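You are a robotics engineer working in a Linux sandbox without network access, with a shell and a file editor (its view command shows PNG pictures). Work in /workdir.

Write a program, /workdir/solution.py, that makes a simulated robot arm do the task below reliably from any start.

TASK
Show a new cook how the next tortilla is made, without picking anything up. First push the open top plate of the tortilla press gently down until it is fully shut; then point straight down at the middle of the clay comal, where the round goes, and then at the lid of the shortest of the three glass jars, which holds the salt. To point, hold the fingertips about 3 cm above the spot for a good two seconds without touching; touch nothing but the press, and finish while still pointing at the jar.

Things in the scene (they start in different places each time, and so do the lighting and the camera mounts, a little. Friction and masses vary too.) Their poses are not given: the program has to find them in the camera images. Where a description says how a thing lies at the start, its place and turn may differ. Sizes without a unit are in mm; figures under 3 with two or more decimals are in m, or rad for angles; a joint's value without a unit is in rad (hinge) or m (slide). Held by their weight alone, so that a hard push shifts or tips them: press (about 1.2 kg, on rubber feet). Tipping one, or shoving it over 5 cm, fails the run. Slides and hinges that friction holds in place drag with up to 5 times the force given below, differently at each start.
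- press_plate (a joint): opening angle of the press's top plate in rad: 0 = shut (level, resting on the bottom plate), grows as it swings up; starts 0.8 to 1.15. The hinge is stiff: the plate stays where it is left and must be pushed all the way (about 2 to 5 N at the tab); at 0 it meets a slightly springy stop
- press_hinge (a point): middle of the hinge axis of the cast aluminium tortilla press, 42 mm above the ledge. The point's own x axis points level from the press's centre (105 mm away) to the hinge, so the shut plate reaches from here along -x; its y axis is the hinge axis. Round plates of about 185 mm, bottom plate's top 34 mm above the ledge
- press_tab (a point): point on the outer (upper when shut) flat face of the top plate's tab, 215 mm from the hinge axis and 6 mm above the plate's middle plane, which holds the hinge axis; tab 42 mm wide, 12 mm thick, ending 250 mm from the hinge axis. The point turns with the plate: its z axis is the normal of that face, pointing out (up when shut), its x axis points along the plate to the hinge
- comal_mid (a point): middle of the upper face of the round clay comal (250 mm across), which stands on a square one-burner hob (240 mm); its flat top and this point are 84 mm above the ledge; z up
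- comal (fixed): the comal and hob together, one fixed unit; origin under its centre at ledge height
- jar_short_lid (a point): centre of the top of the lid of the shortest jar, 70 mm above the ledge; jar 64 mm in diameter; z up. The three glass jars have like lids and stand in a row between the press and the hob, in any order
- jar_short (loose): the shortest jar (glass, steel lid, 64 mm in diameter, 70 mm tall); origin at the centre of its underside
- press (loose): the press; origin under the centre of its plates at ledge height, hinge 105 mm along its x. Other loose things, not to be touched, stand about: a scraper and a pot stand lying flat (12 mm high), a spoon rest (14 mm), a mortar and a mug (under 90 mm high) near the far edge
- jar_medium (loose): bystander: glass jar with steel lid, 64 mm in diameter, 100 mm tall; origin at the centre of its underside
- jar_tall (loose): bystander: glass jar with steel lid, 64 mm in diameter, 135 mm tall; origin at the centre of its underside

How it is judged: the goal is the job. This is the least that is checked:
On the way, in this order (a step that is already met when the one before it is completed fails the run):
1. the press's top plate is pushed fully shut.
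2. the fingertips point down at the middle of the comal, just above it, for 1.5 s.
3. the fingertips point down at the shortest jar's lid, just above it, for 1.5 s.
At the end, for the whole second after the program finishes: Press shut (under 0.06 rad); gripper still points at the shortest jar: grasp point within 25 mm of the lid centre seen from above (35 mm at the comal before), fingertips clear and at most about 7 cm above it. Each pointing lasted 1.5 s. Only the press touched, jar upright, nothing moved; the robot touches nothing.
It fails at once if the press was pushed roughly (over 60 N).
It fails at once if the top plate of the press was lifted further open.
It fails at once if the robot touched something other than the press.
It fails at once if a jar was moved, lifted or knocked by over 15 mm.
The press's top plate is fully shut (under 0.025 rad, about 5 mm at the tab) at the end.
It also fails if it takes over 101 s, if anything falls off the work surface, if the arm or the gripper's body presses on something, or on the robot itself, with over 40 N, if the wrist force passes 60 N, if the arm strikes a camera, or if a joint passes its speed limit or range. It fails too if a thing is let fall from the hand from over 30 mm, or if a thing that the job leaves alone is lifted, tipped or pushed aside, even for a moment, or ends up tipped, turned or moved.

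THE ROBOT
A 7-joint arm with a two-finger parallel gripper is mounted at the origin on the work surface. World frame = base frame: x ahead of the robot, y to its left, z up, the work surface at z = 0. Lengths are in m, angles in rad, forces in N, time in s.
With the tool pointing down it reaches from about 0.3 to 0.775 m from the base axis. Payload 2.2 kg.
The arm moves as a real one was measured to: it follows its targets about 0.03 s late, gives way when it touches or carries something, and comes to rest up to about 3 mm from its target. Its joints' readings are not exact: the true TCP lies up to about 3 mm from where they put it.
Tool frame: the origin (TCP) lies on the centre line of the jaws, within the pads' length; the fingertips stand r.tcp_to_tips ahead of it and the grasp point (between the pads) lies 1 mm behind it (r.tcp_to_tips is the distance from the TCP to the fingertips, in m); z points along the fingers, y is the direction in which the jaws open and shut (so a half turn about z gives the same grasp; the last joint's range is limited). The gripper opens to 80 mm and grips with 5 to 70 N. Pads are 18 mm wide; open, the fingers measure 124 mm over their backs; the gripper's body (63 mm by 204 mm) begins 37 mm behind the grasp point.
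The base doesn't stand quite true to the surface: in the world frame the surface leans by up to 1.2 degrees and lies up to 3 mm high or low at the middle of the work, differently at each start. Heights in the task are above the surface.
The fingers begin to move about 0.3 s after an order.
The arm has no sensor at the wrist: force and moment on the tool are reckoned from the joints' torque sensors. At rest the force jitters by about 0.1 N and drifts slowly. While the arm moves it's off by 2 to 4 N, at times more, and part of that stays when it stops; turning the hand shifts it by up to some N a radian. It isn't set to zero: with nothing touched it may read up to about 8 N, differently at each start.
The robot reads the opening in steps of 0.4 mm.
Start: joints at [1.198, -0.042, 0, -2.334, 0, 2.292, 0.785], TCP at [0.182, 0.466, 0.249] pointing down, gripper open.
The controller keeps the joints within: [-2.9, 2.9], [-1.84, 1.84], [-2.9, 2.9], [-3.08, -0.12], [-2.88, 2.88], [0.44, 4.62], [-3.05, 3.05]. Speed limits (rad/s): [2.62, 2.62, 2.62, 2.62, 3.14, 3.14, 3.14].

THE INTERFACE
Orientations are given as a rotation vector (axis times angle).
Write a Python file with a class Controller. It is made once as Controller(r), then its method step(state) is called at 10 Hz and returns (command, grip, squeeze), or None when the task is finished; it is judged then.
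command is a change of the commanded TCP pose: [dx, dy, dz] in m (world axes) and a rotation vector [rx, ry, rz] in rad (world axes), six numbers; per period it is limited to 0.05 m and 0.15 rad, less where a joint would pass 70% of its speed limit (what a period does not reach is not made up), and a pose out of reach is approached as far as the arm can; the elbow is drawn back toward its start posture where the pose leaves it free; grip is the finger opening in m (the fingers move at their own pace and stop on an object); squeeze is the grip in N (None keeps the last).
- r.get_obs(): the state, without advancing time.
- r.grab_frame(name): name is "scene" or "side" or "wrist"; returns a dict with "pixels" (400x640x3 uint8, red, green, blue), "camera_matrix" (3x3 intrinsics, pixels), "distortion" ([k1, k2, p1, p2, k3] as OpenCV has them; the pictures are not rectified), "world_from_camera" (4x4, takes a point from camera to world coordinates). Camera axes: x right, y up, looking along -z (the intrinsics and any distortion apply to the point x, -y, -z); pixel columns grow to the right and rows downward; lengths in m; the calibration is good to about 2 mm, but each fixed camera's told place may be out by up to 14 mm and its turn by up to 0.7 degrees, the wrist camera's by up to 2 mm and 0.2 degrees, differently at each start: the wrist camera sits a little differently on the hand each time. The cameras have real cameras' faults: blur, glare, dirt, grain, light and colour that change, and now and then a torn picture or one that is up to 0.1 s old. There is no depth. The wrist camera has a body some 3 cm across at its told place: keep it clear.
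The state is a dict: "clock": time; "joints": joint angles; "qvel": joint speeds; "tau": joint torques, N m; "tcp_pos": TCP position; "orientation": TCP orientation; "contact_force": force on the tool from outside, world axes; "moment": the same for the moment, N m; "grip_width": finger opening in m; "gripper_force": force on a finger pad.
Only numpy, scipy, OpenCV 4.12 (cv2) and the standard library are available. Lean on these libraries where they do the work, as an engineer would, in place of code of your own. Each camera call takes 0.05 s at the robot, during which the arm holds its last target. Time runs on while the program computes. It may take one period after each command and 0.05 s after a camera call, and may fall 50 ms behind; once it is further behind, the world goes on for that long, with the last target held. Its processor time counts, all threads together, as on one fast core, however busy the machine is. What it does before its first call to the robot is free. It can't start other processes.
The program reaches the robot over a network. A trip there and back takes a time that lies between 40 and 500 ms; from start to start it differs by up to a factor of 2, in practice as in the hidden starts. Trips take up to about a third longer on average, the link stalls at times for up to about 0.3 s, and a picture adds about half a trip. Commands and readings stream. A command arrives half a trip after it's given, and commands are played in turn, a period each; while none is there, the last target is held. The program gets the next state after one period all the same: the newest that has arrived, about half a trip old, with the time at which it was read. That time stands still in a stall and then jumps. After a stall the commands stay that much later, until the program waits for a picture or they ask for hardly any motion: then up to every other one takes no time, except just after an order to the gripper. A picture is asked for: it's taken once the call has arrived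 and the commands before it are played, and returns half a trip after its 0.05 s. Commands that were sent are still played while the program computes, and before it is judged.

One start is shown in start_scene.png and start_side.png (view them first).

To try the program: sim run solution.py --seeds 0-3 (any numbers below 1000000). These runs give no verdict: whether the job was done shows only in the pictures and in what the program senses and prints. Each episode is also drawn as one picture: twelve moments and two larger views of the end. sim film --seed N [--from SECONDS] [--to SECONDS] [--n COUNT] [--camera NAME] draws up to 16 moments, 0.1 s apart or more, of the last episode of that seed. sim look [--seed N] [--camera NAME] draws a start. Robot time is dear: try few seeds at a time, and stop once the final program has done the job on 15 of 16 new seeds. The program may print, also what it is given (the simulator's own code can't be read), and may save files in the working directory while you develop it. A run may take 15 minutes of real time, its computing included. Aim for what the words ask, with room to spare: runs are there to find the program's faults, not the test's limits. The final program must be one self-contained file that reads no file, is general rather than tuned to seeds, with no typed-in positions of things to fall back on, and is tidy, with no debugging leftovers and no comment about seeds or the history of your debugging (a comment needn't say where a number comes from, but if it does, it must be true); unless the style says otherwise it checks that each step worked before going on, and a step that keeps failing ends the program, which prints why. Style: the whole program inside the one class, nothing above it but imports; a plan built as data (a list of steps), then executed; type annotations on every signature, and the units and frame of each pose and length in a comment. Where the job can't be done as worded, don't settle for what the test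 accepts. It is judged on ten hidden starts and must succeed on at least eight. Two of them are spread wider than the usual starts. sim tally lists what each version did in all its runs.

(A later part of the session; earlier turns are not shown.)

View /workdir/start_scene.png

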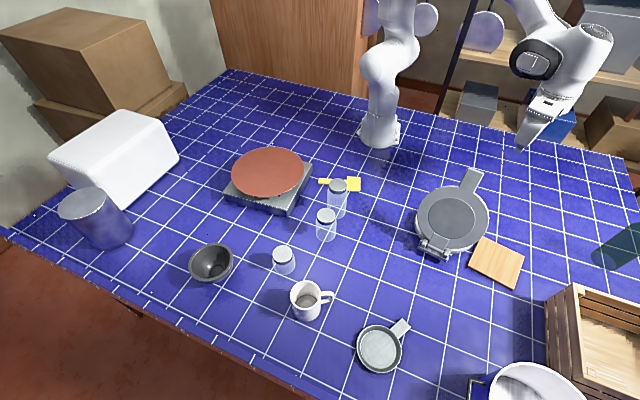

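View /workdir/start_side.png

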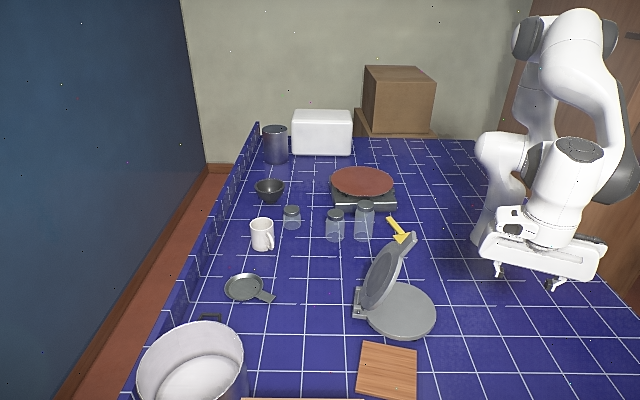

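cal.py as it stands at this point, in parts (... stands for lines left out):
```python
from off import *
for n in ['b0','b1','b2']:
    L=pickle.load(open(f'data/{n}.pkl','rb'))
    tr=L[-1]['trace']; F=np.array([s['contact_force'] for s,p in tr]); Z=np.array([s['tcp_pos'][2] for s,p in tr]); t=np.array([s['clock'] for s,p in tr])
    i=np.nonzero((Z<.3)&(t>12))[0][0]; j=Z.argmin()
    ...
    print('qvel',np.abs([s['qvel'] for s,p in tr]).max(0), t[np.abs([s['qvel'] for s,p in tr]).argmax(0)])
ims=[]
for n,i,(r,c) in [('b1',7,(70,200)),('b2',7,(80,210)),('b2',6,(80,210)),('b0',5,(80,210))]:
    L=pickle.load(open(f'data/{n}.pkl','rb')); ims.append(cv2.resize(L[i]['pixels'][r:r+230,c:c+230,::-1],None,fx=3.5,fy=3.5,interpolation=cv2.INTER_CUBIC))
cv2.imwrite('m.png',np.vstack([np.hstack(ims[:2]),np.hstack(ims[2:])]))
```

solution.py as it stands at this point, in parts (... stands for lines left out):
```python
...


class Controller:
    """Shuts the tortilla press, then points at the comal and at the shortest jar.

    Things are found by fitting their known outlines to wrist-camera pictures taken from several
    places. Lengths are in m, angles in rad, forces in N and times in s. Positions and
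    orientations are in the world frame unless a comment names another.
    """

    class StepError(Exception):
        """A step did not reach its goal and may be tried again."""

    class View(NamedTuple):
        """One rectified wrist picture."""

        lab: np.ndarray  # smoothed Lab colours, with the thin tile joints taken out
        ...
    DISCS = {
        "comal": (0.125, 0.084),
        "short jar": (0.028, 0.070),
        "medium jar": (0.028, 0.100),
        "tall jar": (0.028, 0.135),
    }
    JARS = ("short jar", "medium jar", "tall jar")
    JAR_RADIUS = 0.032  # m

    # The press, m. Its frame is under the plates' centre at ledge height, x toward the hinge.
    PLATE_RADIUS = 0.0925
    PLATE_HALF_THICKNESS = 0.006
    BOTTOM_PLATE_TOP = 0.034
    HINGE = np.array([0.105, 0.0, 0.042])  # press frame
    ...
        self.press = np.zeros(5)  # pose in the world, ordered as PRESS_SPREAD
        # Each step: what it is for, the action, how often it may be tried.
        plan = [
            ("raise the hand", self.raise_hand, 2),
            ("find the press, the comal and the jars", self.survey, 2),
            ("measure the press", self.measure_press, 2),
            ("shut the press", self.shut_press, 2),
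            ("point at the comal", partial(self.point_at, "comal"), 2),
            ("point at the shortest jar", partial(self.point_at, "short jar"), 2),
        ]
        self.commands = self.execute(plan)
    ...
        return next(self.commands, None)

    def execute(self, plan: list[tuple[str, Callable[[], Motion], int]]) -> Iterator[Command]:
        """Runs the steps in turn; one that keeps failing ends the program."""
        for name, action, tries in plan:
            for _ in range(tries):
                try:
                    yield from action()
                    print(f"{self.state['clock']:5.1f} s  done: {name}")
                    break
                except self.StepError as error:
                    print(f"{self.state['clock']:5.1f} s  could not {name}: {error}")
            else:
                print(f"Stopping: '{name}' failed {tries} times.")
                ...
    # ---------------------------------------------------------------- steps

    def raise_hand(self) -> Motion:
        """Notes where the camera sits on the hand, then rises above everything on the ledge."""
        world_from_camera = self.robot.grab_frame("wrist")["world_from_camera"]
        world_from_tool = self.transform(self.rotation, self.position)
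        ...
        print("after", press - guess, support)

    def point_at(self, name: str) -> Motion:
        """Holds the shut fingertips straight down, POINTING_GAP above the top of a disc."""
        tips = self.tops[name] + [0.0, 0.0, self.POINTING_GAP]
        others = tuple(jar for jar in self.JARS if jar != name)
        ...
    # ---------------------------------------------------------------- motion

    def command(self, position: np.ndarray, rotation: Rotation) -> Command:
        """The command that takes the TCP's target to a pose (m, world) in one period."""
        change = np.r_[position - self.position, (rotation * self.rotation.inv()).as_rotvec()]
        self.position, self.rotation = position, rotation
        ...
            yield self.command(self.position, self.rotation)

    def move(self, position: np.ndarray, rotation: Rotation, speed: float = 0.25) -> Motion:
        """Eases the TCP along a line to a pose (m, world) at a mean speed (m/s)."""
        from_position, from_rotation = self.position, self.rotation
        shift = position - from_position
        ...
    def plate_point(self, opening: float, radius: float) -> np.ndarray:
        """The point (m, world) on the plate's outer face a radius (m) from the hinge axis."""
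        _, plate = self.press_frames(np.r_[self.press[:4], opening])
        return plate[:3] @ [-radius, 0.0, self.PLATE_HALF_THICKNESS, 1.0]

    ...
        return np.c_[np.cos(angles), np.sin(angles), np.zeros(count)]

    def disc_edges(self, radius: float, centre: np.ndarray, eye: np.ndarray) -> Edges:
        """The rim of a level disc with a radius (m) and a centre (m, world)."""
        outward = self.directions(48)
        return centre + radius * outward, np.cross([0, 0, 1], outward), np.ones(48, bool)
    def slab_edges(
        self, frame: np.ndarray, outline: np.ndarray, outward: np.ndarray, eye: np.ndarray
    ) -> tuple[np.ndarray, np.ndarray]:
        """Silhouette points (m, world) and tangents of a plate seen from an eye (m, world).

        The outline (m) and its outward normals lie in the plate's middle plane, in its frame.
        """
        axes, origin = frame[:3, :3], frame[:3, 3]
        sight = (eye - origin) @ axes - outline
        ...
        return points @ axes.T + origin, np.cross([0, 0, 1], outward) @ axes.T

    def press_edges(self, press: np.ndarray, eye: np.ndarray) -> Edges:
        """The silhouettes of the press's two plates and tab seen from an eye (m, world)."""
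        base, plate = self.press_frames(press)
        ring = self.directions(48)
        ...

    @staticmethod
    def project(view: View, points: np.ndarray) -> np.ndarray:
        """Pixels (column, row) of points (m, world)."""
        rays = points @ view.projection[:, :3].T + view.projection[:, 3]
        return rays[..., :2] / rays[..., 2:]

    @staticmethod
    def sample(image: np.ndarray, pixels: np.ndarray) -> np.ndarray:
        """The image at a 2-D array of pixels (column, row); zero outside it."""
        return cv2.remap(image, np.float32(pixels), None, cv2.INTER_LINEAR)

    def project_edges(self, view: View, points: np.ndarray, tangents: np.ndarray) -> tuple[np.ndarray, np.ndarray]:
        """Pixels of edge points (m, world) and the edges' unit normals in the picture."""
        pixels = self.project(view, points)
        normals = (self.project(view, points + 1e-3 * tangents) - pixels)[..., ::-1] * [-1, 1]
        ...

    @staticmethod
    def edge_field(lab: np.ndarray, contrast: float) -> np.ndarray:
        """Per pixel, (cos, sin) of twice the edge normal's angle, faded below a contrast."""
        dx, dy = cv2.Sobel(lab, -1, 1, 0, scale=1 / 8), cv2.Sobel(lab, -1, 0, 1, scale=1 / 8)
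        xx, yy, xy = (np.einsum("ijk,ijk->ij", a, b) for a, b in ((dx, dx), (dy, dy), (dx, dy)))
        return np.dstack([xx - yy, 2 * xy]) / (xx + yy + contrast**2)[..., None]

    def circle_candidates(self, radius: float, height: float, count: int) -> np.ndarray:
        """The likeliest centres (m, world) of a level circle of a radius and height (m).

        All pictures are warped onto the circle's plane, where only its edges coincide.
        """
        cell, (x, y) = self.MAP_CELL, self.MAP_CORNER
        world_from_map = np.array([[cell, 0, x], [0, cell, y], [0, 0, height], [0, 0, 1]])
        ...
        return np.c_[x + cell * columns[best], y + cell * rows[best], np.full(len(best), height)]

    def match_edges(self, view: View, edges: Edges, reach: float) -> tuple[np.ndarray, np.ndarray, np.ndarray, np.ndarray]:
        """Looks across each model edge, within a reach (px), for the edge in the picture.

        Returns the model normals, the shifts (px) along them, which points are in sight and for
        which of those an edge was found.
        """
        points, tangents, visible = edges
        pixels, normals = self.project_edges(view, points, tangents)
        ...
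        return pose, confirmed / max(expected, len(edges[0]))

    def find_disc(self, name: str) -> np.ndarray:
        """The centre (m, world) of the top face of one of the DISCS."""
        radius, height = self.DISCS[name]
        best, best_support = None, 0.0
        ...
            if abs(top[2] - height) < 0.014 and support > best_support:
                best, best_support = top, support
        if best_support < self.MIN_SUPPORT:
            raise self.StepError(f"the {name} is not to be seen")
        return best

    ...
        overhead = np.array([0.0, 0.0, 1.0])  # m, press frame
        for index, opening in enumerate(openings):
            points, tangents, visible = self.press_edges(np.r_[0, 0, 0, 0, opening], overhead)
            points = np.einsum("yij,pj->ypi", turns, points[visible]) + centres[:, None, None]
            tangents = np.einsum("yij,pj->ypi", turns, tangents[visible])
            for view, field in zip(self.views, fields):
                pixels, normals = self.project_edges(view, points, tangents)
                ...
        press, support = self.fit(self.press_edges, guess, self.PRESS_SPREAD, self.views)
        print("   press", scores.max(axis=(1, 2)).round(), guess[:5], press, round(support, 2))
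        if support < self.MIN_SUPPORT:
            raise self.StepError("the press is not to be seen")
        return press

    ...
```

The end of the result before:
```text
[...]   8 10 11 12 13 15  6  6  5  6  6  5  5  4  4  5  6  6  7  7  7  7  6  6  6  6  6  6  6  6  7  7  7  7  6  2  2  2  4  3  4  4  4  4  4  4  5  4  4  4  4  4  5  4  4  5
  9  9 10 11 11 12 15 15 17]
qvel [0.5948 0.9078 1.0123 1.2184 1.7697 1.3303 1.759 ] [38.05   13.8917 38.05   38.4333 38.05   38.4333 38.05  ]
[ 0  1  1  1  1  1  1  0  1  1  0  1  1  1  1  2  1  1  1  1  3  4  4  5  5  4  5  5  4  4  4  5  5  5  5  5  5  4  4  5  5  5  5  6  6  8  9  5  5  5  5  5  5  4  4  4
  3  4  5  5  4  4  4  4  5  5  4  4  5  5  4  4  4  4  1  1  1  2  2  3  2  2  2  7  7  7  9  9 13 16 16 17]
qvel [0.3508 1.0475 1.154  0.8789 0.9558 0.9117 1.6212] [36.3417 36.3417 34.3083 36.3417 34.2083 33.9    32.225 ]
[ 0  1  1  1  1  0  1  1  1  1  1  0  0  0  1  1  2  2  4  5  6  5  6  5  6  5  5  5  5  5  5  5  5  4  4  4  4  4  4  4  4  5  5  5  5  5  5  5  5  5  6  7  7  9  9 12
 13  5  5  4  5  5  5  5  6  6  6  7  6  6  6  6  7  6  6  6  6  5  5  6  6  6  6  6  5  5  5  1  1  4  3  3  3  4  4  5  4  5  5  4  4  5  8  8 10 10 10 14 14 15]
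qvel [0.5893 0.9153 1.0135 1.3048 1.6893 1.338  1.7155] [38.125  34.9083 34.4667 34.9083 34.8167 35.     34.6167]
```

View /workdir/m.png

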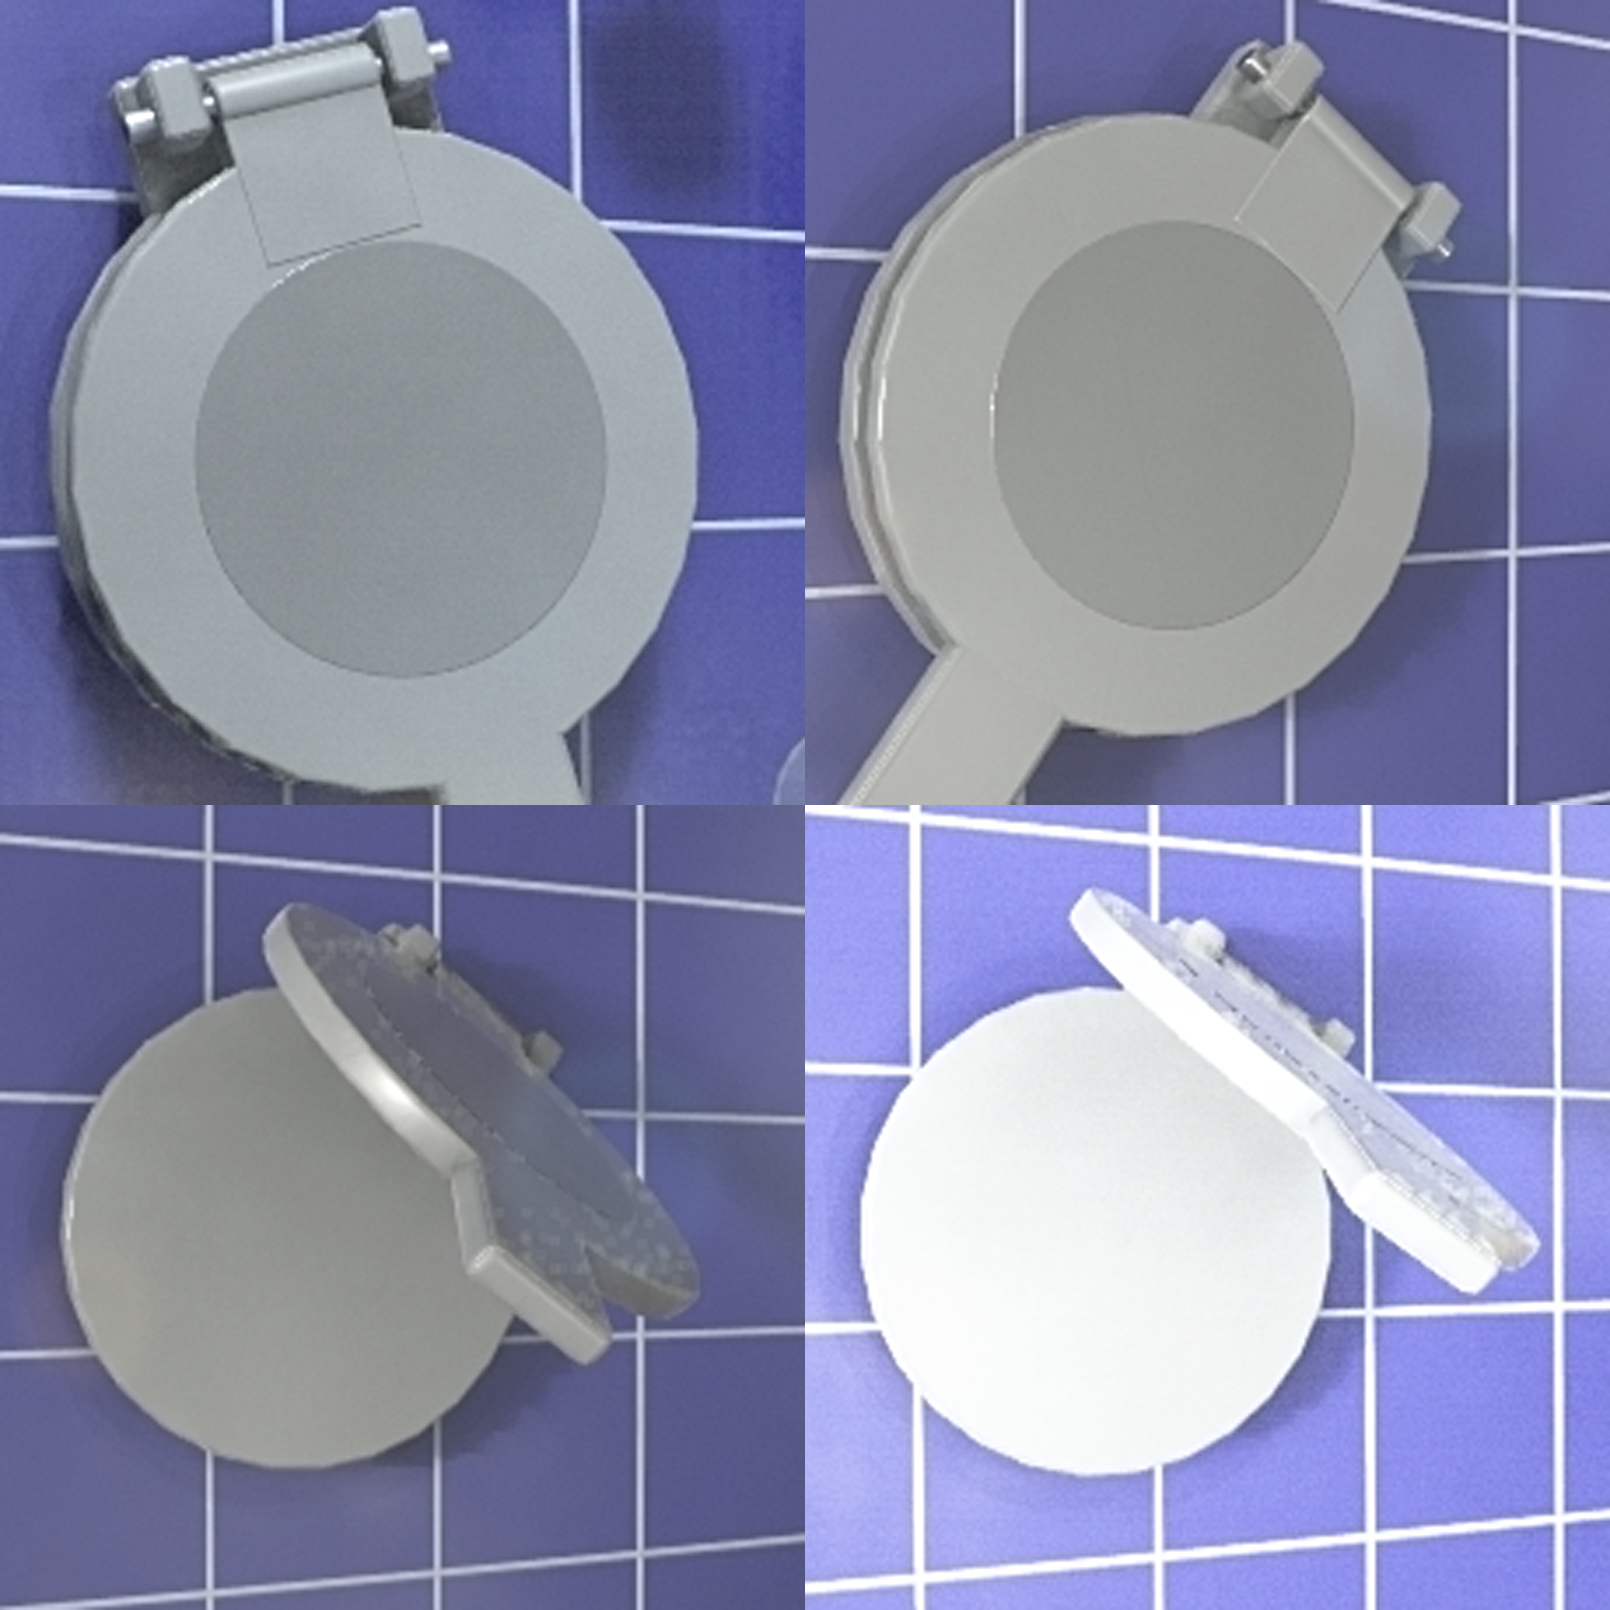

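```bash
cd /workdir; cat > solution.py <<'EOF'
from collections.abc import Callable, Generator, Iterator
from functools import partial
from typing import Any, NamedTuple

import cv2
import numpy as np
from scipy import ndimage
from scipy.optimize import least_squares
from scipy.spatial.transform import Rotation


class Controller:
    """Shuts the tortilla press, then points at the comal and at the shortest jar.

    Things are found by fitting their known outlines to wrist-camera pictures taken from several
    places. Lengths are in m, angles in rad, forces in N and times in s. Positions and
    orientations are in the world frame unless a comment names another.
    """

    class StepError(Exception):
        """A step did not reach its goal and may be tried again."""

    class View(NamedTuple):
        """One rectified wrist picture."""

        lab: np.ndarray  # smoothed Lab colours, with the thin tile joints taken out
        usable: np.ndarray  # 1 where the pixel is clear of the fingers and the border
        projection: np.ndarray  # 3x4, world (m) to pixels
        eye: np.ndarray  # camera position (m, world)

    # TCP change (m and rad, world axes), finger opening (m), squeeze (N).
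    Command = tuple[np.ndarray, float, float]
    Motion = Generator[Command, None, None]
    # Edge points (m, world), their unit tangents (world), and which of them the eye can see.
    Edges = tuple[np.ndarray, np.ndarray, np.ndarray]
    # Gives a thing's edges from its pose and an eye (m, world).
    Model = Callable[[np.ndarray, np.ndarray], Edges]

    PERIOD = 0.1  # s
    OPEN = 0.08  # m, finger opening
    SQUEEZE = 20.0  # N
    UP = np.array([0.0, 0.0, 1.0])  # world

    # Round things: (radius of the top face, its height above the ledge), m.
    DISCS = {
        "comal": (0.125, 0.084),
        "short jar": (0.028, 0.070),
        "medium jar": (0.028, 0.100),
        "tall jar": (0.028, 0.135),
    }
    HEIGHT_TOLERANCE = 0.016  # m, about half the step from one jar's height to the next
    DISC_SPREAD = np.array([1.0, 1.0, 1.0])  # prior spread of a centre's x, y, z (m, world)

    # The press, m. Its frame is under the plates' centre at ledge height, x toward the hinge.
    TOP_PLATE_RADIUS = 0.092
    BOTTOM_PLATE_RADIUS = 0.095
    PLATE_HALF_THICKNESS = 0.006
    BOTTOM_PLATE_TOP = 0.034  # above the ledge
    HINGE = np.array([0.105, 0.0, 0.042])  # press frame
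    TAB_END = 0.250  # from the hinge axis
    TAB_HALF_WIDTH = 0.021
    # Prior spread of the press's pose: x, y, z (m, world), yaw, opening (rad).
    PRESS_SPREAD = np.array([1.0, 1.0, 0.02, 10.0, 10.0])

    # The hand, m, tool frame.
    TIP_HALF_SIZE = np.array([0.009, 0.014])  # x, y of the shut fingertips
    BODY_HALF_SIZE = np.array([0.032, 0.102])  # x, y
    BODY_ABOVE_TIPS = 0.046
    CAMERA_RADIUS = 0.025  # with a margin for its mount
    UPRIGHT_REACH = 0.77  # from the base axis, with the fingers straight down
    WRIST_TO_TIPS = 0.22

    # The searched part of the ledge: corner (m, world x and y), cell (m), cells along x and y.
    MAP_CORNER = (0.2, -0.66)
    MAP_CELL = 0.003
    MAP_SIZE = (240, 440)
    # Survey pictures: (camera position, point looked at), m, world.
    SURVEY = np.array([
        ((0.45, 0.38, 0.63), (0.52, 0.24, 0.05)),
        ((0.48, 0.19, 0.63), (0.60, 0.11, 0.05)),
        ((0.44, 0.00, 0.63), (0.48, 0.00, 0.05)),
        ((0.48, -0.19, 0.63), (0.60, -0.11, 0.05)),
        ((0.45, -0.38, 0.63), (0.52, -0.24, 0.05)),
    ])
    # Shares of an outline that must lie on edges in the pictures.
    DISC_SUPPORT = 0.55
    PRESS_SUPPORT = 0.42

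    OVER_OPEN_PRESS = 0.36  # m, world z of the fingertips
    OVER_JARS = 0.20  # m, world z of the fingertips
    POINTING_GAP = 0.03  # m, from the spot up to the fingertips
    POINTING_TIME = 2.5  # s

    # The plate is swung down in two strokes: on the tab while it is steep, then on the round
    # part, above the press's feet. In each the fingertips slide toward the hinge, so that their
    # friction holds the press down. Each stroke: the opening it ends at (rad), and the
    # fingertips' distance from the hinge axis at its start and at its end (m).
    STROKES = ((0.40, 0.233, 0.213), (0.13, 0.178, 0.162))
    STAND_OFF = 0.11  # rad of opening ahead of the plate at which a stroke begins
    SWING_RATE = 0.16  # rad/s
    SEAT_STEP = 0.0025  # m, downward
    SEAT_FORCE = 7.0  # N above the hinge's drag that shows the stop is met
    SEAT_TOLERANCE = 0.015  # m, between the heights of the stop as felt and as seen
    PUSH_LIMIT = 40.0  # N

    def __init__(self, r: Any) -> None:
        self.robot = r
        self.state = r.get_obs()
        self.position = np.array(self.state["tcp_pos"])  # commanded TCP (m, world)
        self.rotation = Rotation.from_rotvec(self.state["orientation"])  # commanded (world)
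        self.grip = self.OPEN  # m
        self.tool_from_camera = np.eye(4)  # m; measured by the first step
        self.views: list[Controller.View] = []  # pictures of the ledge
        self.press_views: list[Controller.View] = []  # pictures since the press was last touched
        self.tops: dict[str, np.ndarray] = {}  # centres of the discs' top faces (m, world)
        self.press = np.zeros(5)  # x, y, z (m, world), yaw, opening (rad)
        # Each step: what it is for, the action, how often it may be tried.
        plan = [
            ("raise the hand", self.raise_hand, 2),
            ("find the press, the comal and the jars", self.survey, 2),
            ("shut the press", self.shut_press, 3),
            ("point at the comal", partial(self.point_at, "comal"), 2),
            ("point at the shortest jar", partial(self.point_at, "short jar"), 2),
        ]
        self.commands = self.execute(plan)

    def step(self, state: dict[str, Any]) -> Command | None:
        self.state = state
        return next(self.commands, None)

    def execute(self, plan: list[tuple[str, Callable[[], Motion], int]]) -> Iterator[Command]:
        """Runs the steps in turn; one that keeps failing ends the program."""
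        for name, action, tries in plan:
            for _ in range(tries):
                try:
                    yield from action()
                    self.report(f"done: {name}")
                    break
                except self.StepError as error:
                    self.report(f"could not {name}: {error}")
            else:
                self.report(f"stopping, as {tries} tries to {name} failed")
                return

    def report(self, message: str) -> None:
        print(f"{self.state['clock']:5.1f} s  {message}")

    # ---------------------------------------------------------------- steps

    def raise_hand(self) -> Motion:
        """Notes where the camera sits on the hand, then rises above everything on the ledge."""
        world_from_camera = self.robot.grab_frame("wrist")["world_from_camera"]
        world_from_tool = self.transform(self.rotation, self.position)
        self.tool_from_camera = np.linalg.inv(world_from_tool) @ world_from_camera
        yield from self.arrive(self.raised(self.OVER_OPEN_PRESS), self.rotation)

    def survey(self) -> Motion:
        """Takes pictures across the ledge and finds everything that matters in them."""
        # A second try sweeps back a little further out (m, world), where the glare differs.
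        sweep = self.SURVEY[::-1] + [0.05, 0.0, 0.0] if self.views else self.SURVEY
        for eye, spot in sweep:
            self.views.append((yield from self.look(eye, spot)))
        self.tops = {name: self.find_disc(name) for name in self.DISCS}
        centres = self.circle_candidates(self.BOTTOM_PLATE_RADIUS, self.BOTTOM_PLATE_TOP, 8)
        self.press_views = list(self.views)
        self.press = self.find_press(centres * [1, 1, 0], np.arange(0.72, 1.24, 0.04))

    def shut_press(self) -> Motion:
        """Measures the press from nearby, swings its top plate down and seats it on its stop."""
        yield from self.measure_press()
        self.grip = 0.0
        last_contact = self.plate_point(0.0, self.STROKES[-1][2])  # m, world
        down = self.pointing_down(self.clearest_yaw(last_contact, self.press[3]))
        strokes = [s for s in self.STROKES[:-1] if s[0] < self.press[4]] + [self.STROKES[-1]]
        opening = max(self.press[4], strokes[-1][0])  # rad
        start = self.pushing_position(opening + self.STAND_OFF, strokes[0][1], down)
        yield from self.move(np.r_[start[:2], self.OVER_OPEN_PRESS], down)
        self.press_views = []
        try:
            for end, outer, inner in strokes:
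                start = self.pushing_position(opening + self.STAND_OFF, outer, down)
                yield from self.arrive(start, down, 0.12)
                unloaded = np.array(self.state["contact_force"])  # N, world
                drag = yield from self.swing(opening, end, outer, inner, unloaded)
                opening = end
                if end > self.STROKES[-1][0]:
                    clear = self.pushing_position(end + self.STAND_OFF, inner, down)
                    yield from self.move(clear, down, 0.12)
            yield from self.seat(last_contact[2], drag, unloaded)
        except self.StepError:
            yield from self.move(self.raised(self.OVER_OPEN_PRESS), self.rotation)
            raise
        yield from self.move(self.raised(self.OVER_JARS), self.rotation)

    def measure_press(self) -> Motion:
        """Finds the press's pose and opening afresh, with a picture from either side of it."""
        spot = self.press[:3] + 0.08 * self.UP  # m, world
        side = np.copysign(0.13, self.position[1] - spot[1])  # m, world y
        for offset in (side, -side):
            eye = np.array([np.clip(spot[0], 0.42, 0.58), 0.9 * spot[1] + offset, 0.54])  # m, world
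            self.press_views.append((yield from self.look(eye, spot)))
        self.press = self.find_press(self.press[None, :3], np.arange(0.0, 1.24, 0.04))

    def swing(
        self, start: float, end: float, outer: float, inner: float, unloaded: np.ndarray
    ) -> Generator[Command, None, float]:
        """Leads the plate from one opening to another (rad) and returns its drag (N, upward).

        The fingertips slide from the outer to the inner distance from the hinge axis (m).
        """
        count = int((start + self.STAND_OFF - end) / (self.SWING_RATE * self.PERIOD)) + 1
        drags = []
        for opening in np.linspace(start + self.STAND_OFF, end, count + 1)[1:]:
            radius = np.interp(opening, [end, start], [inner, outer])  # m
            yield self.command(self.pushing_position(opening, radius, self.rotation), self.rotation)
            drags.append(self.push_force(unloaded)[2])
        return float(np.median(drags[-7:]))

    def seat(self, shut_height: float, drag: float, unloaded: np.ndarray) -> Motion:
        """Steps down until the plate is felt to stop, near the height seen for it (m, world z).

        Each step is waited out, so that the link's delay cannot add to the force.
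        """
        yield from self.settle(0.1)
        while True:
            before = self.state["tcp_pos"][2]  # m, world
            yield self.command(self.position - self.SEAT_STEP * self.UP, self.rotation)
            yield from self.settle(0.2)
            height = self.state["tcp_pos"][2]  # m, world
            above_shut = height - self.robot.tcp_to_tips - shut_height  # m
            force = self.push_force(unloaded)[2]
            if force > drag + self.SEAT_FORCE and before - height < 0.4 * self.SEAT_STEP:
                break
            if above_shut < -self.SEAT_TOLERANCE or self.position[2] < shut_height - 0.04:
                raise self.StepError("no stop was felt")
        if above_shut > self.SEAT_TOLERANCE:
            raise self.StepError(f"the plate stuck {above_shut * 1000:.0f} mm above its stop")
        self.report(f"the plate met its stop with {force:.0f} N")

    def point_at(self, name: str) -> Motion:
        """Holds the shut fingertips straight down, POINTING_GAP above the top of a disc."""
        top = self.tops[name]  # m, world
        bearing = np.arctan2(top[1], top[0])
        down = self.pointing_down(self.clearest_yaw(top + self.POINTING_GAP * self.UP, bearing))
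        # At the edge of the arm's reach the hand leans outward, no more than it has to.
        lean = np.clip((np.hypot(*top[:2]) - self.UPRIGHT_REACH) / self.WRIST_TO_TIPS, 0.0, 0.3)
        down = Rotation.from_rotvec(lean * np.array([np.sin(bearing), -np.cos(bearing), 0])) * down
        to_tcp = -self.robot.tcp_to_tips * down.apply([0, 0, 1])  # m, world

        yield from self.move(self.raised(self.OVER_JARS), self.rotation)
        yield from self.arrive(np.r_[top[:2], self.OVER_JARS] + to_tcp, down)
        self.views.append(self.take_view())
        model = partial(self.disc_edges, self.DISCS[name][0])
        top, support = self.fit(model, top, self.DISC_SPREAD, self.views)
        if support < 0.8 * self.DISC_SUPPORT:
            raise self.StepError("it is not where it was seen before")

        target = top + self.POINTING_GAP * self.UP + to_tcp  # m, world
        yield from self.arrive(target, down, 0.1)
        since = self.state["clock"]
        while self.state["clock"] < since + self.POINTING_TIME:
            yield self.command(self.position, self.rotation)
            if np.linalg.norm(self.state["tcp_pos"] - target) > 0.008:  # m
                raise self.StepError("the hand did not hold still over it")

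    # ---------------------------------------------------------------- moving

    def command(self, position: np.ndarray, rotation: Rotation) -> Command:
        """The command that takes the TCP's target to a pose (m, world) in one period."""
        change = np.r_[position - self.position, (rotation * self.rotation.inv()).as_rotvec()]
        self.position, self.rotation = position, rotation
        return change, self.grip, self.SQUEEZE

    def move(self, position: np.ndarray, rotation: Rotation, speed: float = 0.22) -> Motion:
        """Eases the TCP along a line to a pose (m, world) at a mean speed (m/s)."""
        from_position, from_rotation = self.position, self.rotation
        shift = position - from_position
        turn = (rotation * from_rotation.inv()).as_rotvec()
        duration = max(np.linalg.norm(shift) / speed, np.linalg.norm(turn) / 0.7)  # 0.7 rad/s
        for time in np.linspace(0.0, 1.0, int(duration / self.PERIOD) + 4)[1:]:
            share = time * time * (3.0 - 2.0 * time)
            yield self.command(
                from_position + share * shift, Rotation.from_rotvec(share * turn) * from_rotation
            )

    def wait(self, duration: float) -> Motion:
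        for _ in range(round(duration / self.PERIOD)):
            yield self.command(self.position, self.rotation)

    def settle(self, duration: float) -> Motion:
        """Rests (s), then catches up with the robot: a picture waits for all earlier commands."""
        yield from self.wait(duration)
        self.robot.grab_frame("wrist")
        self.state = self.robot.get_obs()

    def on_target(self) -> bool:
        """Whether the free, resting hand is at its commanded pose.

        If not, the robot cut a command short, and the count restarts from where the hand is.
        """
        position = np.array(self.state["tcp_pos"])  # m, world
        rotation = Rotation.from_rotvec(self.state["orientation"])
        distance = np.linalg.norm(position - self.position)  # m
        if distance < 0.005 and (rotation * self.rotation.inv()).magnitude() < 0.04:
            return True
        self.position, self.rotation = position, rotation
        return False

    def arrive(self, position: np.ndarray, rotation: Rotation, speed: float = 0.22) -> Motion:
        """Moves the TCP to a pose (m, world) at a mean speed (m/s) and checks that it got there."""
        for _ in range(3):
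            yield from self.move(position, rotation, speed)
            yield from self.settle(0.3)
            if self.on_target():
                return
        raise self.StepError(f"the hand cannot reach {position.round(3)}")

    def look(self, eye: np.ndarray, spot: np.ndarray) -> Generator[Command, None, View]:
        """Takes a picture from an eye toward a spot (m, world), with world x upward in it."""
        axes, _ = Rotation.align_vectors(
            [eye - spot, [1, 0, 0]], [[0, 0, 1], [0, 1, 0]], weights=[np.inf, 1]
        )
        tool = self.transform(axes, eye) @ np.linalg.inv(self.tool_from_camera)  # m, world
        yield from self.move(tool[:3, 3], Rotation.from_matrix(tool[:3, :3]))
        yield from self.wait(0.4)
        view = self.take_view()
        self.state = self.robot.get_obs()
        self.on_target()
        return view

    def raised(self, height: float) -> np.ndarray:
        """The TCP (m, world) moved straight up until the fingertips reach a height (m, world z)."""
        return np.r_[self.position[:2], max(self.position[2], height + self.robot.tcp_to_tips)]

    def pushing_position(self, opening: float, radius: float, rotation: Rotation) -> np.ndarray:
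        """The TCP (m, world) at which the fingertips' leading edge touches a plate_point."""
        hingeward = np.array([np.cos(self.press[3]), np.sin(self.press[3]), 0.0])  # world
        lead = self.TIP_HALF_SIZE @ np.abs(rotation.inv().apply(hingeward)[:2])  # m
        offset = lead * hingeward + self.robot.tcp_to_tips * self.UP  # m, world
        return self.plate_point(opening, radius) + offset

    def push_force(self, unloaded: np.ndarray) -> np.ndarray:
        """The force on the hand beyond its unloaded reading (N, world); it must stay gentle."""
        force = self.state["contact_force"] - unloaded
        if np.linalg.norm(force) > self.PUSH_LIMIT:
            raise self.StepError(f"the plate resists with {np.linalg.norm(force):.0f} N")
        return force

    def clearest_yaw(self, tips: np.ndarray, preferred: float) -> float:
        """The hand's yaw, near a preferred one, that keeps its body and camera off the discs.

        The hand points down with its fingertips at tips (m, world).
        """
        yaws = np.arctan2(tips[1], tips[0]) + np.linspace(-1.7, 1.7, 69)  # in the joint's range
        camera = self.tool_from_camera[:3, 3]  # m, tool frame
        body_z = tips[2] + self.BODY_ABOVE_TIPS  # m, world
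        camera_z = tips[2] + self.robot.tcp_to_tips - camera[2] - self.CAMERA_RADIUS  # m, world
        room = np.full(len(yaws), 0.05)  # m; more than this earns nothing
        for name, top in self.tops.items():
            radius = self.DISCS[name][0] + 0.004  # m; a jar is wider than its lid
            centre = self.pointing_down(yaws).inv().apply(top - tips)[:, :2]  # m, tool x and y
            to_body = np.linalg.norm(np.maximum(np.abs(centre) - self.BODY_HALF_SIZE, 0), axis=1)
            to_camera = np.linalg.norm(centre - camera[:2], axis=1) - self.CAMERA_RADIUS
            room = np.minimum(room, np.maximum(to_body - radius, body_z - top[2]))
            room = np.minimum(room, np.maximum(to_camera - radius, camera_z - top[2]))
        best = np.argmax(room - 0.005 * np.abs(yaws - preferred))
        if room[best] < 0.006:
            raise self.StepError("there is no room for the hand beside the jars")
        return float(yaws[best])

    @staticmethod
    def pointing_down(yaw: float | np.ndarray) -> Rotation:
        """The tool's orientation (world) with its fingers straight down and its x at a yaw."""
        return Rotation.from_euler("z", yaw) * Rotation.from_euler("x", np.pi)

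    @staticmethod
    def transform(rotation: Rotation, position: np.ndarray) -> np.ndarray:
        """The 4x4 matrix of a pose."""
        matrix = np.eye(4)
        matrix[:3, :3], matrix[:3, 3] = rotation.as_matrix(), position
        return matrix

    # ---------------------------------------------------------------- shapes

    def press_frames(self, press: np.ndarray) -> tuple[np.ndarray, np.ndarray]:
        """The poses (4x4, m, world) of the press and of its top plate.

        The plate's frame is at the hinge; the plate reaches along its -x, outer face toward +z.
        """
        base = self.transform(Rotation.from_euler("z", press[3]), press[:3])
        return base, base @ self.transform(Rotation.from_euler("y", press[4]), self.HINGE)

    def plate_point(self, opening: float, radius: float) -> np.ndarray:
        """The point (m, world) on the plate's outer face at a distance (m) from the hinge axis."""
        _, plate = self.press_frames(np.r_[self.press[:4], opening])
        return plate[:3] @ [-radius, 0.0, self.PLATE_HALF_THICKNESS, 1.0]

    @staticmethod
    def ring() -> np.ndarray:
        """Unit vectors in the x-y plane, spread evenly round the circle."""
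        angles = np.linspace(0.0, 2.0 * np.pi, 48, endpoint=False)
        return np.c_[np.cos(angles), np.sin(angles), np.zeros_like(angles)]

    def disc_edges(self, radius: float, centre: np.ndarray, _eye: np.ndarray) -> Edges:
        """The rim of a level disc with a radius (m) and a centre (m, world)."""
        outward = self.ring()
        return centre + radius * outward, np.cross(self.UP, outward), np.ones(len(outward), bool)

    def slab_edges(
        self, frame: np.ndarray, outline: np.ndarray, outward: np.ndarray, eye: np.ndarray
    ) -> tuple[np.ndarray, np.ndarray]:
        """Silhouette points (m, world) and tangents of a plate seen from an eye (m, world).

        The outline (m) of its middle plane and the outward normals are given in the frame.
        """
        axes, origin = frame[:3, :3], frame[:3, 3]
        sight = (eye - origin) @ axes - outline  # m, in the frame
        face = -np.sign(np.sum(sight * outward, axis=1) * sight[:, 2])
        points = outline + np.outer(face, [0.0, 0.0, self.PLATE_HALF_THICKNESS])
        return points @ axes.T + origin, np.cross([0, 0, 1], outward) @ axes.T

    def press_edges(self, press: np.ndarray, eye: np.ndarray) -> Edges:
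        """The silhouettes of the press's two plates and tab seen from an eye (m, world)."""
        base, plate = self.press_frames(press)
        ring = self.ring()
        ring = ring[ring[:, 0] < 0.85]  # without the part next to the hinge
        middle = [0.0, 0.0, self.BOTTOM_PLATE_TOP - self.PLATE_HALF_THICKNESS]  # m, press frame
        low, low_tangents = self.slab_edges(
            base, middle + self.BOTTOM_PLATE_RADIUS * ring, ring, eye
        )

        # The top plate's outline (m) and its outward normals, in the plate's frame.
        rim = ring[ring[:, 0] > -0.95]  # without the part where the tab joins
        centre = np.array([-self.HINGE[0], 0.0, 0.0])
        end, half = -self.TAB_END, self.TAB_HALF_WIDTH
        tab = np.array(
            [(end + x, y * half, 0, 0, y, 0) for x in np.linspace(0.008, 0.045, 5) for y in (-1, 1)]
            + [(end, y * half, 0, -1, 0, 0) for y in np.linspace(-0.7, 0.7, 5)]
        )
        outline = np.r_[centre + self.TOP_PLATE_RADIUS * rim, tab[:, :3]]
        high, high_tangents = self.slab_edges(plate, outline, np.r_[rim, tab[:, 3:]], eye)

        # The top plate hides a point of the bottom plate if the line of sight passes through it.
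        local = (np.r_[low, [eye]] - plate[:3, 3]) @ plate[:3, :3]  # m, plate frame
        points, viewer = local[:-1], local[-1]
        crossing = points + (viewer - points) * points[:, 2:] / (points[:, 2:] - viewer[2])
        covered = np.linalg.norm(crossing - centre, axis=1) < self.TOP_PLATE_RADIUS + 0.004
        visible = np.r_[~covered | (viewer[2] < 0), np.ones(len(high), bool)]
        return np.r_[low, high], np.r_[low_tangents, high_tangents], visible

    # ---------------------------------------------------------------- seeing

    def take_view(self) -> View:
        """Takes a wrist picture and prepares it for finding edges."""
        frame = self.robot.grab_frame("wrist")
        intrinsics, pose = frame["camera_matrix"], frame["world_from_camera"]
        image = cv2.undistort(frame["pixels"], intrinsics, frame["distortion"])
        kernel = cv2.getStructuringElement(cv2.MORPH_ELLIPSE, (7, 7))
        image = cv2.morphologyEx(cv2.GaussianBlur(image, (0, 0), 0.8), cv2.MORPH_OPEN, kernel)
        lab = cv2.cvtColor(np.float32(image) / 255, cv2.COLOR_RGB2Lab)

        usable = np.zeros(image.shape[:2], np.uint8)
        usable[5:-5, 5:-5] = 1
        # One finger's outline, px: columns counted from the middle of the jaws, and rows.
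        finger = np.array([(-15, 292), (72, 292), (82, 330), (170, 400), (-15, 400)])
        finger[:, 0] += round(150 * self.grip / self.OPEN)
        for side in (-1, 1):
            cv2.fillPoly(usable, [finger * [side, 1] + [290, 0]], 0)
        projection = intrinsics @ np.diag([1, -1, -1]) @ np.linalg.inv(pose)[:3]
        return self.View(cv2.GaussianBlur(lab, (0, 0), 0.8), usable, projection, pose[:3, 3])

    @staticmethod
    def project(view: View, points: np.ndarray) -> np.ndarray:
        """Pixels (column, row) of points (m, world)."""
        rays = points @ view.projection[:, :3].T + view.projection[:, 3]
        return rays[..., :2] / rays[..., 2:]

    def project_edges(
        self, view: View, points: np.ndarray, tangents: np.ndarray
    ) -> tuple[np.ndarray, np.ndarray]:
        """Pixels of edge points (m, world) and the edges' unit normals in the picture."""
        pixels = self.project(view, points)
        normals = (self.project(view, points + 1e-3 * tangents) - pixels)[..., ::-1] * [-1, 1]
        return pixels, normals / np.linalg.norm(normals, axis=-1, keepdims=True)

    @staticmethod
    def sample(image: np.ndarray, pixels: np.ndarray) -> np.ndarray:
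        """The image at a 2-D array of pixels (column, row); zero outside it."""
        return cv2.remap(image, np.float32(pixels), None, cv2.INTER_LINEAR)

    @staticmethod
    def edge_field(lab: np.ndarray, contrast: float) -> np.ndarray:
        """Per pixel, (cos, sin) of twice the edge normal's angle, faded below a contrast."""
        dx, dy = cv2.Sobel(lab, -1, 1, 0, scale=1 / 8), cv2.Sobel(lab, -1, 0, 1, scale=1 / 8)
        xx, yy, xy = (np.einsum("ijk,ijk->ij", a, b) for a, b in ((dx, dx), (dy, dy), (dx, dy)))
        return np.dstack([xx - yy, 2 * xy]) / (xx + yy + contrast**2)[..., None]

    def circle_candidates(self, radius: float, height: float, count: int) -> np.ndarray:
        """The likeliest centres (m, world) of a level circle of a radius and height (m).

        All pictures are warped onto the circle's plane, where edges at that height coincide.
        """
        cell, (x, y) = self.MAP_CELL, self.MAP_CORNER
        world_from_map = np.array([[cell, 0, x], [0, cell, y], [0, 0, height], [0, 0, 1]])
        field, seen = 0.0, 0.0
        for view in self.views:
            warp = partial(
                cv2.warpPerspective,
                M=view.projection @ world_from_map,
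                dsize=self.MAP_SIZE,
                flags=cv2.WARP_INVERSE_MAP | cv2.INTER_LINEAR,
                borderMode=cv2.BORDER_REPLICATE,
            )
            usable = np.float32(warp(view.usable))
            field = field + self.edge_field(warp(view.lab), 4.5) * usable[..., None]
            seen = seen + usable
        reach = int(radius / cell) + 6  # cells
        rows, columns = np.mgrid[-reach : reach + 1, -reach : reach + 1]
        ring = np.exp(-0.5 * (np.hypot(rows, columns) - radius / cell) ** 2)
        ring /= ring.sum()
        twice = 2 * np.arctan2(rows, columns)
        score = cv2.filter2D(field[..., 0], -1, ring * np.cos(twice))
        score += cv2.filter2D(field[..., 1], -1, ring * np.sin(twice))
        score /= cv2.filter2D(seen, -1, ring) + 1.0
        rows, columns = np.nonzero(score == ndimage.maximum_filter(score, 11))
        best = np.argsort(-score[rows, columns])[:count]
        return np.c_[x + cell * columns[best], y + cell * rows[best], np.full(len(best), height)]

    def match_edges(
        self, view: View, edges: Edges, reach: float
    ) -> tuple[np.ndarray, np.ndarray, np.ndarray, np.ndarray]:
        """Looks across each model edge, within a reach (px), for the edge in the picture.

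        Returns the model's normals, the shifts (px) along them, which points are in sight, and
        for which of those an edge was found.
        """
        points, tangents, visible = edges
        pixels, normals = self.project_edges(view, points, tangents)
        shifts = np.arange(-reach, reach + 0.1, 0.5)
        line = pixels[:, None] + shifts[:, None] * normals[:, None]
        across, along = (
            np.linalg.norm(self.sample(view.lab, line + d) - self.sample(view.lab, line - d), axis=2)
            for d in (0.5 * normals[:, None], 0.5 * normals[:, None, ::-1] * [-1, 1])
        )
        peak = across == ndimage.maximum_filter1d(across, 3, axis=1, mode="constant", cval=np.inf)
        peak &= (across > 1.5) & (across > 2.0 * along)
        merit = peak * np.sqrt(across) * np.exp(-((shifts / reach) ** 2))
        in_sight = visible & self.sample(view.usable, line).all(axis=1)
        return normals, shifts[merit.argmax(axis=1)], in_sight, in_sight & peak.any(axis=1)

    def fit(
        self, model: Model, guess: np.ndarray, spread: np.ndarray, views: list[View]
    ) -> tuple[np.ndarray, float]:
        """Pulls a model's pose (m and rad, world) from a guess onto the edges in the views.

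        Returns the pose and the share of the outline in sight that lies on an edge.
        """

        def residuals(pose: np.ndarray) -> np.ndarray:
            errors = [(pose - guess) / spread]
            for view, found, targets, normals in matches:
                pixels = self.project(view, model(pose, view.eye)[0][found])
                errors.append(np.sum((pixels - targets) * normals, axis=1))
            return np.concatenate(errors)

        pose = guess
        for reach in (10.0, 6.0, 4.0):  # px
            matches = []
            for view in views:
                edges = model(pose, view.eye)
                normals, shifts, _, found = self.match_edges(view, edges, reach)
                targets = self.project(view, edges[0]) + shifts[:, None] * normals
                matches.append((view, found, targets[found], normals[found]))
            pose = least_squares(
                residuals, pose, loss="soft_l1", f_scale=0.7, x_scale="jac", max_nfev=8
            ).x
        confirmed, expected = 0, 0
        for view in views:
            edges = model(pose, view.eye)
            _, shifts, in_sight, found = self.match_edges(view, edges, 3.0)
            confirmed += np.sum(found & (np.abs(shifts) <= 2.0))
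            expected += np.sum(in_sight)
        return pose, confirmed / max(expected, 1.5 * len(edges[0]))

    def find_disc(self, name: str) -> np.ndarray:
        """The centre (m, world) of the top face of one of the DISCS."""
        radius, height = self.DISCS[name]
        model = partial(self.disc_edges, radius)
        best, best_support = None, self.DISC_SUPPORT
        for guess in self.circle_candidates(radius, height, 4):
            top, support = self.fit(model, guess, self.DISC_SPREAD, self.views)
            if abs(top[2] - height) < self.HEIGHT_TOLERANCE and support > best_support:
                best, best_support = top, support
        if best is None:
            raise self.StepError(f"the {name} is not to be seen")
        return best

    def find_press(self, origins: np.ndarray, openings: np.ndarray) -> np.ndarray:
        """The press's pose: tries every yaw at the given origins (m, world) and openings (rad)."""
        fields = [
            cv2.GaussianBlur(self.edge_field(view.lab, 2.5) * view.usable[..., None], (0, 0), 2.0)
            for view in self.press_views
        ]
        yaws = np.radians(np.arange(-180, 180, 4))
        turns = Rotation.from_euler("z", yaws).as_matrix()
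        scores = np.zeros((len(origins), len(yaws), len(openings)))
        for index, opening in enumerate(openings):
            # The outline as seen from 1 m above (m, press frame), then placed in the world.
            points, tangents, visible = self.press_edges(np.r_[0, 0, 0, 0, opening], self.UP)
            points = np.einsum("yij,pj->ypi", turns, points[visible]) + origins[:, None, None]
            tangents = np.einsum("yij,pj->ypi", turns, tangents[visible])
            for view, field in zip(self.press_views, fields):
                pixels, normals = self.project_edges(view, points, tangents)
                cos, sin = normals[..., 0], normals[..., 1]
                edge = self.sample(field, pixels.reshape(-1, *pixels.shape[2:]))
                agreement = edge.reshape(pixels.shape) * np.stack([cos**2 - sin**2, 2 * cos * sin], -1)
                scores[..., index] += agreement.sum(axis=(2, 3))
        origin, yaw, opening = np.unravel_index(scores.argmax(), scores.shape)
        guess = np.r_[origins[origin], yaws[yaw], openings[opening]]
        press, support = self.fit(self.press_edges, guess, self.PRESS_SPREAD, self.press_views)
        if support < self.PRESS_SUPPORT:
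            raise self.StepError("the press is not to be seen")
        return press
EOF
cat > off.py <<'EOF'
import sys,pickle,time,numpy as np,cv2
from functools import partial
from solution import Controller
np.set_printoptions(precision=4,suppress=True,linewidth=170)
cv2.setNumThreads(1)
class Rb:
    tcp_to_tips=.008
    def get_obs(s): return dict(tcp_pos=np.zeros(3),orientation=np.zeros(3))
    def grab_frame(s,n): return s.f
def mk(c,f):
    c.robot.f=f; c.grip=f.get('grip',0.); return c.take_view()
def load(n):
    L=pickle.load(open(f'data/{n}.pkl','rb'))
    L=L[3:] if n[0]=='a' else [f for f in L if f.get('view')]
    c=Controller(Rb()); c.all=[mk(c,f) for f in L]; c.views=c.all[:5]
    return c,L
def locate(c):
    c.tops={n:c.find_disc(n) for n in c.DISCS}
    ce=c.circle_candidates(c.BOTTOM_PLATE_RADIUS,c.BOTTOM_PLATE_TOP,8); c.press_views=list(c.views)
    c.press=c.find_press(ce*[1,1,0],np.arange(.72,1.24,.04))
def draw(c,f,v):
    im=cv2.undistort(f['pixels'],f['camera_matrix'],f['distortion'])[...,::-1].copy()
    im[v.usable==0]//=2
    E=[(c.press_edges(c.press,v.eye),(0,255,0))]+[(c.disc_edges(c.DISCS[k][0],t,v.eye),(0,0,255) if k=='short jar' else (0,200,0)) for k,t in c.tops.items()]
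    for (p,t,vis),col in E:
        for q in c.project(v,p[vis]):
            if abs(q).max()<2000: cv2.circle(im,(int(q[0]*16),int(q[1]*16)),14,col,-1,cv2.LINE_AA,4)
    return im
EOF
cat > cal.py <<'EOF'
from off import *
C=[]
for n in [f'a{s}' for s in range(8)]+['b0','b1','b2']:
    c,L=load(n); locate(c); c.V=c.all[:7]; C.append(c)
    print(n,c.press,c.fit(c.press_edges,c.press,c.PRESS_SPREAD,c.V),[round(t[2]-c.DISCS[k][1],4) for k,t in c.tops.items()])
for c in C[-3:]:
    c.press_views=c.all[5:7]; print('2 views',c.find_press(c.press[None,:3],np.arange(0,1.24,.04)))
    c.press_views=c.all[7:9]; print('shut',c.find_press(c.press[None,:3],np.arange(0,1.24,.04)))
for k,vals in [('TOP_PLATE_RADIUS',[.090,.091,.092,.093,.094]),('BOTTOM_PLATE_RADIUS',[.092,.093,.094,.095,.096]),('PLATE_HALF_THICKNESS',[.005,.006,.007,.008])]:
    for v in vals:
        o=[]
        for c in C:
            setattr(c,k,v); p,s=c.fit(c.press_edges,c.press,c.PRESS_SPREAD,c.V); o.append([p[2],s]); delattr(c,k)
        print(k,v,np.mean(o,0))
EOF
OMP_NUM_THREADS=1 python3 cal.py
```

```text
a0 [ 0.4696 -0.3669 -0.0024 -0.6268  1.1918] (array([ 0.4696, -0.3669, -0.0024, -0.6268,  1.1918]), np.float64(0.7317880794701986)) [np.float64(0.0012), np.float64(-0.0012), np.float64(-0.0029), np.float64(-0.0003)]
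a1 [ 0.4546  0.1819 -0.002   0.372   0.8317] (array([ 0.4545,  0.1818, -0.0017,  0.3728,  0.8309]), np.float64(0.6982758620689655)) [np.float64(-0.0034), np.float64(-0.0062), np.float64(0.0008), np.float64(-0.0082)]
a2 [ 0.4813 -0.334  -0.0112 -0.6411  1.043 ] (array([ 0.4813, -0.3339, -0.011 , -0.6409,  1.043 ]), np.float64(0.9216867469879518)) [np.float64(-0.0028), np.float64(-0.0045), np.float64(-0.0055), np.float64(-0.0049)]
a3 [ 0.4027  0.2984 -0.0071  0.0766  0.8194] (array([ 0.4028,  0.2984, -0.0068,  0.0772,  0.8164]), np.float64(0.8070866141732284)) [np.float64(-0.0087), np.float64(-0.0069), np.float64(-0.0037), np.float64(-0.0056)]
a4 [ 0.5693 -0.1687  0.0004 -0.285   1.0029] (array([ 0.5693, -0.1687,  0.0004, -0.285 ,  1.0029]), np.float64(0.8797169811320755)) [np.float64(-0.004), np.float64(-0.0014), np.float64(-0.003), np.float64(0.0005)]
a5 [ 0.5223  0.1509 -0.0033 -0.1637  1.1606] (array([ 0.5223,  0.1509, -0.0032, -0.1635,  1.1597]), np.float64(0.8317535545023697)) [np.float64(-0.0086), np.float64(-0.0056), np.float64(-0.0063), np.float64(-0.0049)]
a6 [ 0.457  -0.2744 -0.0001  0.234   0.8643] (array([ 0.4571, -0.2743,  0.    ,  0.2338,  0.8643]), np.float64(0.8227848101265823)) [np.float64(-0.0017), np.float64(0.001), np.float64(-0.0011), np.float64(-0.0033)]
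a7 [ 0.5278  0.1715 -0.0019 -0.4349  0.9713] (array([ 0.5279,  0.1715, -0.0021, -0.4354,  0.9716]), np.float64(0.7708333333333334)) [np.float64(-0.0074), np.float64(-0.0026), np.float64(-0.0019), np.float64(-0.0027)]
b0 [ 0.4694 -0.369  -0.0061 -0.6264  1.1889] (array([ 0.4691, -0.3688, -0.0058, -0.6279,  1.1871]), np.float64(0.7238979118329466)) [np.float64(0.0012), np.float64(-0.0007), np.float64(-0.0028), np.float64(-0.0005)]
b1 [ 0.4528  0.181  -0.0033  0.3499  0.8734] (array([ 0.4524,  0.1806, -0.0053,  0.3307,  0.8728]), np.float64(0.7340425531914894)) [np.float64(-0.0033), np.float64(-0.0064), np.float64(0.0003), np.float64(-0.0086)]
b2 [ 0.481  -0.3334 -0.0114 -0.658   1.0526] (array([ 0.481 , -0.3334, -0.0114, -0.6577,  1.0525]), np.float64(0.7952069716775599)) [np.float64(-0.0021), np.float64(-0.0043), np.float64(-0.0056), np.float64(-0.0049)]
2 views [ 0.4687 -0.369  -0.0059 -0.577   1.1414]
shut [ 0.469  -0.369  -0.0076 -0.5583  0.0259]
2 views [ 0.453   0.1803 -0.0059  0.3014  0.8345]
shut [ 0.4545  0.1817 -0.0102  0.2816  0.0682]
2 views [ 0.4812 -0.3334 -0.0104 -0.6413  1.0411]
shut [ 0.4812 -0.3325 -0.0134 -0.6208  0.0342]
TOP_PLATE_RADIUS 0.09 [-0.0034  0.799 ]
TOP_PLATE_RADIUS 0.091 [-0.004   0.8051]
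TOP_PLATE_RADIUS 0.092 [-0.0045  0.7925]
TOP_PLATE_RADIUS 0.093 [-0.0055  0.7782]
TOP_PLATE_RADIUS 0.094 [-0.0057  0.7494]
BOTTOM_PLATE_RADIUS 0.092 [-0.0035  0.7388]
BOTTOM_PLATE_RADIUS 0.093 [-0.0039  0.7817]
BOTTOM_PLATE_RADIUS 0.094 [-0.0043  0.7943]
BOTTOM_PLATE_RADIUS 0.095 [-0.0045  0.7925]
BOTTOM_PLATE_RADIUS 0.096 [-0.0049  0.7887]
PLATE_HALF_THICKNESS 0.005 [-0.0039  0.8029]
PLATE_HALF_THICKNESS 0.006 [-0.0045  0.7925]
PLATE_HALF_THICKNESS 0.007 [-0.0048  0.7639]
PLATE_HALF_THICKNESS 0.008 [-0.0052  0.7218]
```

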